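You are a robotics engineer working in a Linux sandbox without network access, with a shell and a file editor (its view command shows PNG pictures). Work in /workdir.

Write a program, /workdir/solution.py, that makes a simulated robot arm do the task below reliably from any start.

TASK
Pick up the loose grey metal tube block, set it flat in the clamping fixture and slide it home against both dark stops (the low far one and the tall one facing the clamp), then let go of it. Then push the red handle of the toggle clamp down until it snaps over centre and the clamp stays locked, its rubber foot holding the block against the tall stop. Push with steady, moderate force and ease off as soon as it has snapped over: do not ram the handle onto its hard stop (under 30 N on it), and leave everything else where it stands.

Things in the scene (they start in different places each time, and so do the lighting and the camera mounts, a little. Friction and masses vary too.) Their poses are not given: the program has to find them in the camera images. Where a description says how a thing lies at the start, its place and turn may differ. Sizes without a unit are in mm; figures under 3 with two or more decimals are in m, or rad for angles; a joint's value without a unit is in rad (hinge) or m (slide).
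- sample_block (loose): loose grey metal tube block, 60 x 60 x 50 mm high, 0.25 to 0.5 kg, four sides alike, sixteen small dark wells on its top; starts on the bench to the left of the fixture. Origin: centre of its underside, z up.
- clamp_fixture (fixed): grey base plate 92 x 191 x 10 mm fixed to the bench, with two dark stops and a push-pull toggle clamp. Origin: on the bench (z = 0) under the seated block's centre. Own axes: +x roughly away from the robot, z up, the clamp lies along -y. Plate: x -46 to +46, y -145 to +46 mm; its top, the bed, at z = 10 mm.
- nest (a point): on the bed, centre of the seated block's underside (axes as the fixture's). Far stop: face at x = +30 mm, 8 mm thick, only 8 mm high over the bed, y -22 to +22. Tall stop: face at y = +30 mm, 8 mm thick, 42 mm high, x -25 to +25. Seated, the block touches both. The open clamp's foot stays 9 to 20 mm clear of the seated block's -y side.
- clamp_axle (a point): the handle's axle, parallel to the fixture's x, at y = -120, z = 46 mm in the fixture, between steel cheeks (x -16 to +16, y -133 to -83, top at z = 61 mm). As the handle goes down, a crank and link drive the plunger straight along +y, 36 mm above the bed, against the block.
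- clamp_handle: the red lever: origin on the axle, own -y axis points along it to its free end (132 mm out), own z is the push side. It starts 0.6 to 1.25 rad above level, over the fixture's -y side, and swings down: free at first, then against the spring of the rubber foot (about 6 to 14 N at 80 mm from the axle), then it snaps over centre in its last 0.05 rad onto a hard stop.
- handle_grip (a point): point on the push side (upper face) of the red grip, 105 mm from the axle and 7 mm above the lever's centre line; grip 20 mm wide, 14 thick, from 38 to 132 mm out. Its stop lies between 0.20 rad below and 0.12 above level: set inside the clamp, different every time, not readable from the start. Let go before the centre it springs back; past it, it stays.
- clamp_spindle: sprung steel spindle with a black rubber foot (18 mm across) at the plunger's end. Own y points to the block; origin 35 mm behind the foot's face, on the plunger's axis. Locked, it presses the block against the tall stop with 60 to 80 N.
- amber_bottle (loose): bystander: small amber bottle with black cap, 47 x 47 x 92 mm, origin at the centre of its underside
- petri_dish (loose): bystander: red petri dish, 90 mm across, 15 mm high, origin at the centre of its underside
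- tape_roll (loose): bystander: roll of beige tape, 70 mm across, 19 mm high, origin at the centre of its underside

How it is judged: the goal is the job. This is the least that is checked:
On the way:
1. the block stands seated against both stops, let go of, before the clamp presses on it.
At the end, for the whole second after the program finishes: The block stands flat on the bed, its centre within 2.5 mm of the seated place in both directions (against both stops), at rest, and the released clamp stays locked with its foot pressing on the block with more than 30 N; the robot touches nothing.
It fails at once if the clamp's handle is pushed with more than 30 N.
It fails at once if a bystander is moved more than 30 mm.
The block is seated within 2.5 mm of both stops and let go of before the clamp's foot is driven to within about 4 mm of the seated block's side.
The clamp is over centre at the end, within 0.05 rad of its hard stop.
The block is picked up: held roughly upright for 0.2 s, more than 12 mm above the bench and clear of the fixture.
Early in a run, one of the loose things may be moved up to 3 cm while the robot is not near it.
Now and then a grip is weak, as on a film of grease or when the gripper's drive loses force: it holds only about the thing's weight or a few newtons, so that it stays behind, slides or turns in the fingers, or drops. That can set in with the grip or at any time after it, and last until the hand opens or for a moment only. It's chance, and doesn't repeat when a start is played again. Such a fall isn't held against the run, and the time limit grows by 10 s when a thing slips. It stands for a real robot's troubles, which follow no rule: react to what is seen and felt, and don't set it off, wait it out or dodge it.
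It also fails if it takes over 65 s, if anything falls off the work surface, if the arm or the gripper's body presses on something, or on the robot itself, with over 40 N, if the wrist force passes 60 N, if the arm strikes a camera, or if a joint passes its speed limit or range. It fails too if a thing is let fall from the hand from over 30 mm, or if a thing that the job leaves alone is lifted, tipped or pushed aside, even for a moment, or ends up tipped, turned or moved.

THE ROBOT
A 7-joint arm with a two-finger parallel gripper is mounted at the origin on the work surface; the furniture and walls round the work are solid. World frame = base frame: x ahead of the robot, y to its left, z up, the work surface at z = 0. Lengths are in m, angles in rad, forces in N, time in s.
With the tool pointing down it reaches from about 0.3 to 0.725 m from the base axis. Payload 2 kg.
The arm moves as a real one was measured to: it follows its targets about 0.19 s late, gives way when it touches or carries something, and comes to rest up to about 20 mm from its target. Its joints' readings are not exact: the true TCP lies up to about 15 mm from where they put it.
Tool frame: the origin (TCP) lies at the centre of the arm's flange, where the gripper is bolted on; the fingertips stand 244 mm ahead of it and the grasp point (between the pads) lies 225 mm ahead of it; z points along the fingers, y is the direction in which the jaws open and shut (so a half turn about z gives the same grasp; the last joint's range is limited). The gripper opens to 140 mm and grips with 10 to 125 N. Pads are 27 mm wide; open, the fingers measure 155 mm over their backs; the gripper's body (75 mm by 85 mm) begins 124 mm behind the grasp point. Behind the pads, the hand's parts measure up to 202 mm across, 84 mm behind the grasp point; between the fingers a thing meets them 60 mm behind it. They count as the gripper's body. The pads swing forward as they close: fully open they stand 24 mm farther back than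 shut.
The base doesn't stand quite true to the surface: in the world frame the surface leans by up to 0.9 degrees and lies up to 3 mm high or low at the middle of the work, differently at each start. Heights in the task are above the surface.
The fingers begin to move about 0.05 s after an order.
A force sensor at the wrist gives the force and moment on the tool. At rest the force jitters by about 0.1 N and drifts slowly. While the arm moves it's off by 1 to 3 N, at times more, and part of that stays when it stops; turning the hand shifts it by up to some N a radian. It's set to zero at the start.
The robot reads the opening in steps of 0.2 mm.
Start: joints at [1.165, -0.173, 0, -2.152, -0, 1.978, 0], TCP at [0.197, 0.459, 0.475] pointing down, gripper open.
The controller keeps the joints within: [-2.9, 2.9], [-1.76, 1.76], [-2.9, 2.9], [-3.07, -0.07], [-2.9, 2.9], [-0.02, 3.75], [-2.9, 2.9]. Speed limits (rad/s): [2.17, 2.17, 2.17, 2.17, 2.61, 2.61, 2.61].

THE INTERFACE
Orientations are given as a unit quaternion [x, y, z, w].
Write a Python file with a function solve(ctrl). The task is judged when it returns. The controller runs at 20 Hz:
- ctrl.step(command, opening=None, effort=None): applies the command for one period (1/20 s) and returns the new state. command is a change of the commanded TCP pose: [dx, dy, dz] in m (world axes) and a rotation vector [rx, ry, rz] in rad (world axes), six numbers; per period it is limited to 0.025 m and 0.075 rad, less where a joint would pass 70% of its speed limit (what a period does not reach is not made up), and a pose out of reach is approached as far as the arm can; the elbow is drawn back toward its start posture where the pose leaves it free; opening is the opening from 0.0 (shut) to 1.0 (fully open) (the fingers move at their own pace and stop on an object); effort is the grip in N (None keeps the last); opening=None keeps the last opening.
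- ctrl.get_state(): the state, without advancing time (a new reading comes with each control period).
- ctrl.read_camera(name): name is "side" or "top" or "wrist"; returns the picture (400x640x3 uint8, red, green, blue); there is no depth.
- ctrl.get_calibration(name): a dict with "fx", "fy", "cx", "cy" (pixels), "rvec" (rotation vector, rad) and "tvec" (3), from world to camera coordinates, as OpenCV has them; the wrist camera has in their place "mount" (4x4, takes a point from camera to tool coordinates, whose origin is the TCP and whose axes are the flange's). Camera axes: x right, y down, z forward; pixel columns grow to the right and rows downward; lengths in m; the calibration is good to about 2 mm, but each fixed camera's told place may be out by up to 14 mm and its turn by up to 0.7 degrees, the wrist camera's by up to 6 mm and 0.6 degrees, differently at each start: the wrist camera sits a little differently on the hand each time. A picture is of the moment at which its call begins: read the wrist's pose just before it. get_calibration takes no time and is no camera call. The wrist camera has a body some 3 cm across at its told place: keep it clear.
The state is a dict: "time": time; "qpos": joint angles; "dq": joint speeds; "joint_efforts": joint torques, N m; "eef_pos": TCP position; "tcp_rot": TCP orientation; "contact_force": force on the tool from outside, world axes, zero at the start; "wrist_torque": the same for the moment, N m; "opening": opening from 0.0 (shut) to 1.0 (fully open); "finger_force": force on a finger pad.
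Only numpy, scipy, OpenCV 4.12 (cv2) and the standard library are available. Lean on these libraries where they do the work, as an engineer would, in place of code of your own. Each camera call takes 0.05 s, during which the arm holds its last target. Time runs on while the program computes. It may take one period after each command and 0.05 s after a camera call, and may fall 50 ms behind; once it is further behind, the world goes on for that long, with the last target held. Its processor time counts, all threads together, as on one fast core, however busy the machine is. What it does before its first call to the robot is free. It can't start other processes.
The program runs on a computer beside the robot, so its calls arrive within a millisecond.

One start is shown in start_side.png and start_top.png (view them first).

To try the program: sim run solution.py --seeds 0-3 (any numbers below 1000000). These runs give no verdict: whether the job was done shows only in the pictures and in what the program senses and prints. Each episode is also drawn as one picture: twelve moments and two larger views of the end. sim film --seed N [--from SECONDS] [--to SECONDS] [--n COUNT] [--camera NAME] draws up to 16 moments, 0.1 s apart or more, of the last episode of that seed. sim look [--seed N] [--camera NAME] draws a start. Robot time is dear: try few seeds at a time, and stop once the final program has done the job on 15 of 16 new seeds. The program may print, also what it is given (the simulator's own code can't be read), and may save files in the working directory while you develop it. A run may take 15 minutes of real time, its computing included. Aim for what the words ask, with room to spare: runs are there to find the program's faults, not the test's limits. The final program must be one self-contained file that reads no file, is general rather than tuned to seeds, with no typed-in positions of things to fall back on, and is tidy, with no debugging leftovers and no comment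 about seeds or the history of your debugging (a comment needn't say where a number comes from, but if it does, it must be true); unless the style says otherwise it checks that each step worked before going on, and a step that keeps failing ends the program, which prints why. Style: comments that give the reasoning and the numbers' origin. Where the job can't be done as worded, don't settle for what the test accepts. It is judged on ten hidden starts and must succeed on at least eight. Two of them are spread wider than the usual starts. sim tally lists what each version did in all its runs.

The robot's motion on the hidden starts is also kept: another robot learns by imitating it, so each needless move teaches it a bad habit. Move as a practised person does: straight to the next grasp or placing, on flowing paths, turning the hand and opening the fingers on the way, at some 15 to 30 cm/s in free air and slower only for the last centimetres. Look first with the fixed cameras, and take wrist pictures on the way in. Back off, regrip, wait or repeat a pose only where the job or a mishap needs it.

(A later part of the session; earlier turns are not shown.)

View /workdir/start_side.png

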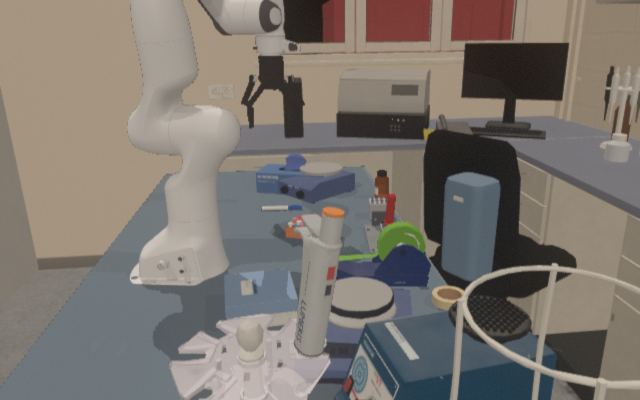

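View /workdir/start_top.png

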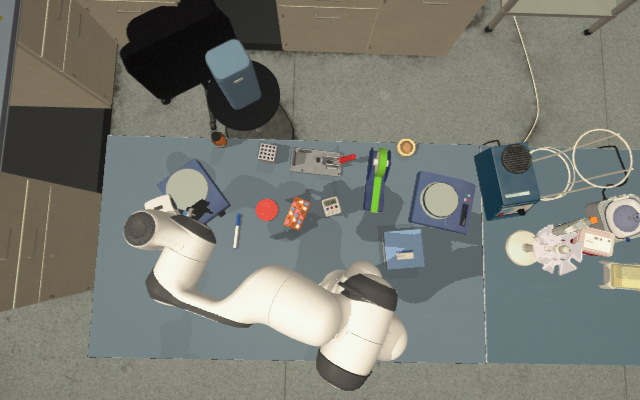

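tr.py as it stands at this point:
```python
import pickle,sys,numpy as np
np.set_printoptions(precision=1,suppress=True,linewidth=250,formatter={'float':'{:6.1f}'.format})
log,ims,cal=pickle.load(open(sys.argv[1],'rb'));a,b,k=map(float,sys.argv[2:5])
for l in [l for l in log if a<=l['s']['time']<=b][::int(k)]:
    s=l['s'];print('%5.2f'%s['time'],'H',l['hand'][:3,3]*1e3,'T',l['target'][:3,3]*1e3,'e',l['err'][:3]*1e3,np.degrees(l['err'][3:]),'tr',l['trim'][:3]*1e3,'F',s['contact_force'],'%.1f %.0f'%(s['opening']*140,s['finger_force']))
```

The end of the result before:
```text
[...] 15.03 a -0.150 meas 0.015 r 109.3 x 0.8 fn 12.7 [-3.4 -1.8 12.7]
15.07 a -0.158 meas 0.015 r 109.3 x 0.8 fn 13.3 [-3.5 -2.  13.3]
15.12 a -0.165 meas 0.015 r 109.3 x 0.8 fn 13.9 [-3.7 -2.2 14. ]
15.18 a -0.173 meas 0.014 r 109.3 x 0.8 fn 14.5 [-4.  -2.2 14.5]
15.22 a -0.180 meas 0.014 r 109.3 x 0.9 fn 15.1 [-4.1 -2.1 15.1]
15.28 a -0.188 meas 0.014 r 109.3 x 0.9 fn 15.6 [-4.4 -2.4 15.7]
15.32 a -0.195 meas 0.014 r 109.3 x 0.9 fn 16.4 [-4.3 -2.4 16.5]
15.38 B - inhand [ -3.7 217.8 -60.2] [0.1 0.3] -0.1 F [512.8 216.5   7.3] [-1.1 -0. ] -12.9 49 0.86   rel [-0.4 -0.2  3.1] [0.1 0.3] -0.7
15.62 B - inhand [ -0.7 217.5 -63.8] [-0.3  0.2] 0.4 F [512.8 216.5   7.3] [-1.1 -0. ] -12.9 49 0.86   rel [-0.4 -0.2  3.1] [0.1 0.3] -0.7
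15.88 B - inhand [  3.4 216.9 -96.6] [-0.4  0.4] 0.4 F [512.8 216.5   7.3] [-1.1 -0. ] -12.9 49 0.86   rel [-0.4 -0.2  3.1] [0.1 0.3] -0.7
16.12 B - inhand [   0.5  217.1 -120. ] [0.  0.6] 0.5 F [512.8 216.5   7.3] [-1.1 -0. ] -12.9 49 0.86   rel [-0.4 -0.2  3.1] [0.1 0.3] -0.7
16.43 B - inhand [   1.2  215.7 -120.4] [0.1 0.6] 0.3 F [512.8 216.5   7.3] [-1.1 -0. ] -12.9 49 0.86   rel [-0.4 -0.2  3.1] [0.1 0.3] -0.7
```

View /workdir/pics/film_7_23.png

```bash
cd /workdir; sed '/touch/,$d' d/run_4*.txt | cut -c1-220; python3 tr.py d/run_4*.pkl 7.5 10.2 1; cat > sheet.py <<'E'
import pickle,sys,cv2,numpy as np
log,ims,cal=pickle.load(open(sys.argv[1],'rb'));ts=list(map(float,sys.argv[2:]))
o=[]
for t in ts:
    n,s,im=min(ims,key=lambda i:abs(i[1]['time']-t));im=im[...,::-1].copy();cv2.putText(im,'%.2f'%s['time'],(5,20),0,.7,(0,255,255),2);o.append(im)
while len(o)%3:o.append(o[0]*0)
cv2.imwrite('a.png',np.vstack([np.hstack(o[i:i+3]) for i in range(0,len(o),3)]))
E
python3 sheet.py d/run_4*.pkl 3 4.3 5.1 6.83 7.33 7.8 8.3 15.4 16.4
```

View /workdir/a.png

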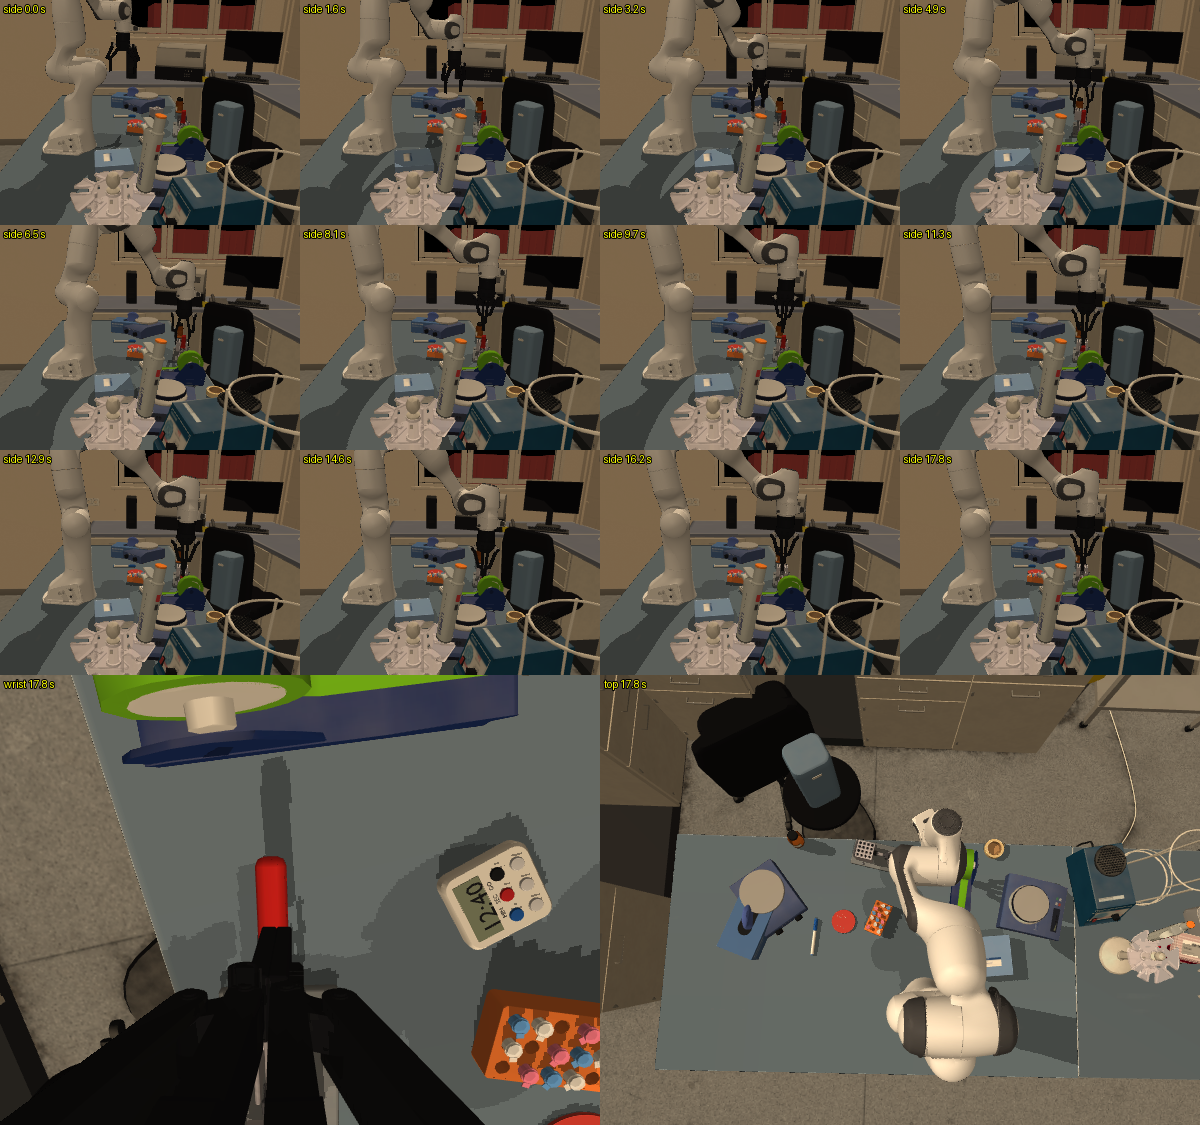

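```text
top [390. 388.   0.] [0. 0.] 25.0 [504.  205.8  -0. ] [0. 0.] -14.0 0.9750000000000005
sides 38.99999999999999 0.052166875
sides 129.0 0.09945249284048285
sides 141.00000000000003 0.052166875
sides 51.000000000000014 0.09945249284048285
0.42 B [398.9 400.3  12.9] [-1.3 -0.7] 24.4 inhand [ 208.5   26.7 -235.3] [-0.9 -1.4] 47.6 F [503.8 205.7  12.9] [-0.7 -0.4] -14.0 0 0.00   rel [-148.9  163.4  -10. ] [-0.6 -0.5] 38.4
0.68 B [399.6 400.1  11.8] [-1.6 -0.5] 24.3 inhand [ 198.8   22.1 -231.9] [-1.3 -1. ] 47.1 F [503.8 205.7  12.4] [-1.1 -0.4] -14.0 0 0.00   rel [-148.1  163.4  -10. ] [-0.4 -0.2] 38.3
0.93 B [397.9 400.5  12.4] [-1.2 -0.7] 24.3 inhand [ 153.6    0.7 -217.1] [-0.8 -0.9] 41.2 F [503.8 205.7  12.7] [-1.1 -0.5] -14.0 0 0.00   rel [-149.9  163.4  -10. ] [ 0.  -0.1] 38.3
1.18 B [396.7 400.5  11.6] [-1.  -0.5] 24.4 inhand [  99.1  -21.2 -199.6] [-0.8 -0.2] 28.5 F [503.8 205.7  11.9] [-1.1 -0.5] -14.0 0 0.00   rel [-151.1  163.   -10. ] [0. 0.] 38.4
1.43 B [405.8 377.8  11.8] [-1.3  0.2] 24.4 inhand [  49.1  -44.9 -178.4] [-0.3  0.7] 13.4 F [503.8 205.7  13.4] [-1.2 -0.1] -14.0 0 0.00   rel [-136.8  143.3  -10. ] [-0.2  0.3] 38.4
1.68 B [404.9 377.8  11.4] [-1.5  0.2] 24.5 inhand [  13.6  -27.8 -136.6] [-0.6  0.7] 2.8 F [503.8 205.7  13.9] [-1.4  0. ] -14.0 0 0.00   rel [-137.7  143.   -10. ] [-0.2  0.1] 38.5
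1.93 B [404.  378.7  11.8] [-1.2 -0.2] 24.6 inhand [  1.8  -5.1 -89.6] [-0.2 -0.4] 1.4 F [503.8 205.7  13.8] [-1.3 -0.1] -14.0 0 0.00   rel [-138.7  143.7  -10. ] [ 0.1 -0.1] 38.6
2.17 B [403.7 378.7  12.2] [-1.1 -0.1] 24.6 inhand [  4.   -2.2 -65.4] [-0.  -0.4] 1.2 F [503.8 205.7  14. ] [-1.2 -0.1] -14.0 0 0.00   rel [-139.   143.6  -10. ] [0.1 0. ] 38.6
2.42 B [403.4 378.7  12.3] [-1.  0.] 24.7 inhand [  4.   -3.8 -49.4] [ 0.1 -0.1] 1.1 F [503.8 205.7  14.1] [-1.1 -0. ] -14.0 0 0.00   rel [-139.2  143.5  -10. ] [0.1 0.1] 38.7
2.83 B [399.9 378.4  12.6] [-1.2 -0.2] 24.0 inhand [ -1.4  -2.5 -40.3] [-0.1 -0.1] 0.4 F [503.8 205.7  14.1] [-1.1 -0. ] -14.0 0 0.00   rel [-142.6  142.4   -9.7] [-0.  -0.2] 38.0
3.08 B [399.2 378.4  13.9] [-1.  -0.1] 24.0 inhand [ -1.4  -2.6 -40.3] [-0. -0.] 0.4 F [503.8 205.7  14.1] [-1.1 -0. ] -14.0 0 0.00   rel [-143.2  142.2   -8.4] [ 0.1 -0.1] 38.0
3.33 B [399.3 377.   40.4] [-0.6  0.2] 24.3 inhand [ -1.5  -2.6 -40.3] [ 0. -0.] 0.4 F [503.8 205.7  14.1] [-1.1 -0. ] -14.0 0 0.00   rel [-142.4  141.1   18.2] [0.4 0.3] 38.3
3.58 B [408.9 361.4  88. ] [-0.7 -0.1] 18.5 inhand [ -1.5  -2.6 -40.2] [ 0.1 -0. ] 0.4 F [503.8 205.7  14.1] [-1.1 -0. ] -14.0 0 0.00   rel [-128.4  128.4   65.6] [0.4 0.1] 32.5
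search 0.6268610170751623
3.83 B [436.6 315.7 100.8] [-1.3 -0.5] 5.3 inhand [ -1.3  -2.7 -40.3] [-0.2 -0. ] 0.3 F [508.  218.   13.5] [-1.1 -0. ] -12.8 137 0.82 * rel [-89.6  80.   78.5] [-0.2 -0.5] 18.1
4.08 B [460.6 263.9  96.6] [-0.9  0.1] -9.3 inhand [ -1.4  -2.8 -40.2] [-0.1  0.1] 0.3 F [509.4 217.9  13.5] [-1.1 -0. ] -12.8 138 0.73 * rel [-56.1  34.4  74. ] [0.1 0.2] 3.5
4.33 B [481.2 229.   94.8] [-1.1 -0.2] -13.7 inhand [ -1.3  -2.7 -40.2] [-0.2  0.1] 0.3 F [510.1 218.2  10. ] [-1.1 -0. ] -12.9 98 0.88 * rel [-29.    4.5  75.4] [ 0.  -0.1] -0.8
4.58 B [493.2 216.6  76.6] [-1.2 -0.3] -13.9 inhand [ -1.3  -2.6 -40.4] [-0.2 -0.1] 0.3 F [509.8 218.1  10.1] [-1.1 -0. ] -12.8 96 0.82 * rel [-14.6  -4.9  56.8] [-0.  -0.3] -1.0
4.83 B [495.3 215.8  63.4] [-1.1 -0. ] -13.6 inhand [ -1.3  -2.6 -40.3] [-0.1 -0.1] 0.4 F [509.6 218.4  10.1] [-1.1 -0. ] -12.8 86 0.70 * rel [-12.4  -5.5  43.6] [0. 0.] -0.9
5.08 B [497.7 218.2  46.8] [-1.2 -0.1] -13.6 inhand [ -1.4  -2.6 -40.3] [-0.1 -0.1] 0.4 F [509.3 218.3  10.2] [-1.1 -0. ] -12.8 76 0.74 * rel [-10.6  -2.5  26.8] [-0.1 -0.1] -0.8
5.53 B [497.9 217.2  24. ] [-1.2  0.1] -13.5 inhand [ -1.4  -2.7 -40.3] [-0.1  0. ] 0.4 F [509.2 219.4  10.9] [-1.1 -0. ] -12.8 82 0.72 * rel [-10.3  -4.6   3.3] [-0.2  0. ] -0.8
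 7.53 H [ 502.7  214.4  143.6] T [ 501.0  183.2  176.4] e [   5.2   -2.0    1.5] [  -0.1   -0.4    1.2] tr [  -3.8  -13.3   -0.0] F [   0.6    2.1   -0.2] 78.0 0
 7.58 H [ 500.9  208.7  153.8] T [ 498.3  171.7  179.9] e [   5.5   -2.3    0.9] [   0.0   -0.5    1.4] tr [  -3.5  -13.0   -0.3] F [   0.2    1.8   -0.3] 65.7 0
 7.67 H [ 497.9  192.5  171.0] T [ 492.5  146.9  182.4] e [   4.6   -3.0   -0.2] [   0.2   -0.5    1.6] tr [  -1.4  -10.2    0.8] F [   0.3    0.7    1.7] 40.6 0
 7.72 H [ 496.9  183.5  177.2] T [ 489.9  135.3  182.5] e [   3.5   -2.8   -1.6] [   0.1   -0.4    1.7] tr [   4.1   -6.9   -1.4] F [   0.3    1.9    1.3] 28.0 0
 7.78 H [ 496.3  173.5  181.4] T [ 487.5  124.9  182.6] e [   1.7   -2.9   -2.6] [   0.0   -0.2    1.7] tr [   4.6   -5.2   -0.2] F [  -0.3    1.9    0.4] 15.7 0
 7.83 H [ 495.2  161.9  183.8] T [ 485.4  115.5  182.6] e [   0.0   -3.3   -3.2] [  -0.1   -0.1    1.7] tr [   4.4   -4.7    0.0] F [   0.0    1.1    1.0] 3.2 0
 7.92 H [ 490.3  137.1  185.0] T [ 481.4   96.4  180.6] e [  -0.8   -3.2   -2.7] [  -0.3   -0.2    1.7] tr [   3.4   -6.7   -0.7] F [  -0.3   -0.8    0.7] 0.0 0
 7.97 H [ 487.4  126.5  184.9] T [ 479.9   88.1  178.8] e [  -0.0   -2.0   -2.4] [  -0.3   -0.3    1.8] tr [   3.3   -5.3   -0.9] F [   0.2    0.3   -0.0] 0.0 0
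 8.03 H [ 484.6  116.1  184.2] T [ 478.5   81.4  177.2] e [   0.9   -0.9   -2.1] [  -0.3   -0.4    1.7] tr [   3.7   -3.8   -0.1] F [  -0.0    0.8   -0.3] 0.0 0
 8.07 H [ 481.7  106.1  183.0] T [ 477.5   76.0  175.6] e [   1.7   -0.4   -1.7] [  -0.3   -0.4    1.7] tr [   3.9   -3.5    0.3] F [   0.3    0.1    0.1] 0.0 0
 8.18 H [ 476.7   89.4  179.8] T [ 478.5   79.1  176.3] e [   3.1   -1.6   -1.4] [  -0.3   -0.4    1.6] tr [   5.7   -0.3    0.8] F [  -0.1   -0.7   -0.5] 0.0 0
 8.22 H [ 474.6   83.8  178.4] T [ 479.3   81.3  176.9] e [   4.0   -1.8   -1.3] [  -0.4   -0.4    1.6] tr [  11.0    2.8   -0.1] F [  -0.3   -0.7   -0.6] 0.0 0
 8.28 H [ 473.4   81.1  177.7] T [ 479.7   82.6  177.2] e [   4.8   -2.1   -1.3] [  -0.5   -0.3    1.6] tr [   9.8   -1.2   -1.4] F [  -0.8   -2.0   -0.3] 0.0 0
 8.32 H [ 473.2   81.2  177.7] T [ 480.0   83.4  177.4] e [   5.1   -2.5   -1.4] [  -0.5   -0.3    1.5] tr [   9.6   -2.9   -1.9] F [   0.7   -0.3    0.4] 0.0 0
 8.43 H [ 472.9   84.3  177.8] T [ 480.2   83.9  177.6] e [   6.4   -3.1   -1.0] [  -0.5   -0.2    1.1] tr [  10.0   -4.0   -1.9] F [   0.0    0.4    0.0] 0.0 0
 8.47 H [ 472.6   85.9  177.9] T [ 480.4   84.2  177.7] e [   7.0   -3.5   -0.7] [  -0.4   -0.2    0.9] tr [  10.3   -5.2   -1.7] F [  -0.1    1.0    0.1] 0.0 0
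 8.53 H [ 472.4   87.0  177.9] T [ 480.5   84.4  177.8] e [   7.5   -3.9   -0.6] [  -0.4   -0.2    0.8] tr [  10.4   -6.1   -1.6] F [   0.4    1.0    0.0] 0.0 0
 8.57 H [ 472.3   87.5  178.0] T [ 480.6   84.5  177.8] e [   7.8   -3.9   -0.5] [  -0.4   -0.2    0.7] tr [  10.6   -6.7   -1.5] F [   0.1    0.9    0.1] 0.0 0
 8.68 H [ 472.4   87.3  178.0] T [ 480.6   84.6  177.8] e [   8.0   -3.1   -0.3] [  -0.4   -0.2    0.7] tr [  10.9   -6.8   -1.5] F [   0.1    1.0   -0.1] 0.0 0
 8.72 H [ 472.5   86.8  178.0] T [ 480.5   84.7  177.9] e [   8.0   -2.5   -0.2] [  -0.4   -0.2    0.8] tr [  10.7   -6.2   -1.3] F [   0.2    0.7    0.1] 0.0 0
 8.78 H [ 472.6   86.3  178.0] T [ 480.5   84.7  177.9] e [   8.0   -1.8   -0.2] [  -0.4   -0.2    0.8] tr [  10.8   -5.8   -1.3] F [   0.0    0.8    0.0] 0.0 0
 8.82 H [ 472.6   85.9  178.0] T [ 480.5   84.8  177.9] e [   7.9   -1.4   -0.2] [  -0.4   -0.2    0.9] tr [  10.8   -5.1   -1.2] F [  -0.1    0.8   -0.2] 0.0 0
 8.93 H [ 472.7   85.8  178.1] T [ 480.6   84.9  177.8] e [   7.9   -1.1   -0.2] [  -0.3   -0.2    0.9] tr [  11.0   -4.5   -1.3] F [  -0.0    0.5    0.1] 0.0 0
 8.97 H [ 472.7   86.1  178.1] T [ 480.6   84.9  177.7] e [   7.9   -1.4   -0.3] [  -0.3   -0.2    0.8] tr [  11.2   -4.1   -1.3] F [   0.0    0.5   -0.1] 0.0 0
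 9.03 H [ 472.6   86.4  178.1] T [ 480.6   85.0  177.7] e [   8.0   -1.7   -0.3] [  -0.3   -0.2    0.8] tr [  11.3   -4.2   -1.3] F [  -0.0    0.8   -0.1] 0.0 0
 9.07 H [ 472.6   86.8  178.2] T [ 480.6   85.0  177.7] e [   8.0   -1.9   -0.4] [  -0.2   -0.2    0.7] tr [  11.5   -4.4   -1.3] F [  -0.0    0.9   -0.2] 0.0 0
 9.18 H [ 472.7   87.0  178.2] T [ 480.7   84.9  177.5] e [   8.0   -2.1   -0.5] [  -0.2   -0.1    0.7] tr [  11.9   -4.6   -1.4] F [  -0.2    0.9   -0.0] 0.0 0
 9.22 H [ 472.8   86.8  178.2] T [ 480.7   84.9  177.4] e [   7.9   -1.9   -0.5] [  -0.2   -0.1    0.7] tr [  12.3   -4.1   -1.6] F [  -0.2    0.8   -0.2] 0.0 0
 9.28 H [ 472.9   86.6  178.2] T [ 480.7   84.9  177.4] e [   7.8   -1.6   -0.5] [  -0.2   -0.1    0.7] tr [  12.3   -3.7   -1.5] F [  -0.3    0.9   -0.1] 0.0 0
 9.32 H [ 473.0   86.2  178.1] T [ 480.8   84.9  177.3] e [   7.6   -1.2   -0.5] [  -0.1   -0.1    0.8] tr [  12.3   -3.2   -1.5] F [  -0.2    0.5   -0.1] 0.0 0
 9.43 H [ 473.3   85.4  177.9] T [ 480.8   84.9  177.3] e [   7.4   -0.5   -0.5] [  -0.1   -0.1    0.8] tr [  12.3   -2.6   -1.6] F [  -0.1    0.3    0.1] 0.0 0
 9.47 H [ 473.5   85.2  177.9] T [ 480.8   84.9  177.3] e [   7.3   -0.3   -0.5] [  -0.1   -0.2    0.8] tr [  12.4   -1.3   -1.6] F [  -0.2    0.5    0.0] 0.0 0
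 9.53 H [ 473.6   85.1  177.8] T [ 480.8   84.9  177.3] e [   7.2   -0.3   -0.5] [  -0.0   -0.2    0.8] tr [  12.5   -0.9   -1.6] F [  -0.5    0.4    0.1] 0.0 0
 9.57 H [ 473.7   85.2  177.8] T [ 480.8   84.9  177.3] e [   7.1   -0.3   -0.4] [  -0.0   -0.2    0.8] tr [  12.6   -0.6   -1.6] F [  -0.2    0.6    0.1] 0.0 0
 9.68 H [ 473.8   85.6  177.8] T [ 480.8   84.9  177.3] e [   7.0   -0.7   -0.4] [   0.0   -0.1    0.8] tr [  12.6   -0.6   -1.6] F [  -0.4    0.5   -0.0] 0.0 0
 9.72 H [ 473.9   85.8  177.7] T [ 480.5   83.4  177.0] e [   6.9   -0.9   -0.4] [   0.0   -0.1    0.7] tr [  13.1   -4.4   -2.4] F [  -0.6    0.7    0.0] 0.0 0
 9.78 H [ 473.9   85.9  177.7] T [ 479.8   80.6  176.4] e [   6.9   -1.0   -0.4] [   0.1   -0.1    0.7] tr [  13.4   -6.6   -2.7] F [  -0.4    1.1    0.5] 0.0 0
 9.82 H [ 474.0   85.3  177.6] T [ 479.0   76.8  175.4] e [   6.7   -0.8   -0.4] [   0.1   -0.1    0.8] tr [  12.5   -7.4   -3.5] F [  -0.4    1.2    0.0] 0.0 0
 9.93 H [ 474.5   81.5  177.2] T [ 477.3   69.2  173.1] e [   5.5    0.2   -0.6] [   0.1   -0.2    0.9] tr [  12.0   -5.9   -3.6] F [  -0.6    0.9    0.4] 0.0 0
 9.97 H [ 475.0   78.6  177.0] T [ 476.6   65.9  172.1] e [   4.6    0.8   -0.9] [   0.1   -0.2    1.0] tr [  11.4   -4.8   -3.5] F [  -0.6    1.3    0.0] 0.0 0
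10.03 H [ 475.5   75.6  176.5] T [ 476.0   62.9  170.7] e [   3.5    0.9   -1.3] [   0.1   -0.2    1.0] tr [  10.0   -5.3   -2.5] F [   0.3    1.0    0.3] 0.0 0
10.07 H [ 475.8   72.3  175.7] T [ 475.3   60.1  169.2] e [   2.3    0.5   -1.5] [   0.1   -0.2    0.9] tr [   9.1   -5.4   -1.7] F [   0.2    1.0    0.4] 0.0 0
10.12 H [ 475.8   68.9  174.3] T [ 474.7   57.2  167.6] e [   1.5    0.1   -1.4] [   0.1   -0.2    0.9] tr [   8.2   -5.5   -1.1] F [   0.1    0.7    0.3] 0.0 0
10.18 H [ 475.4   65.6  172.6] T [ 474.1   54.4  165.9] e [   1.2   -0.2   -1.1] [   0.1   -0.2    0.9] tr [   7.8   -5.5   -0.7] F [   0.6    0.4    0.8] 0.0 0
```

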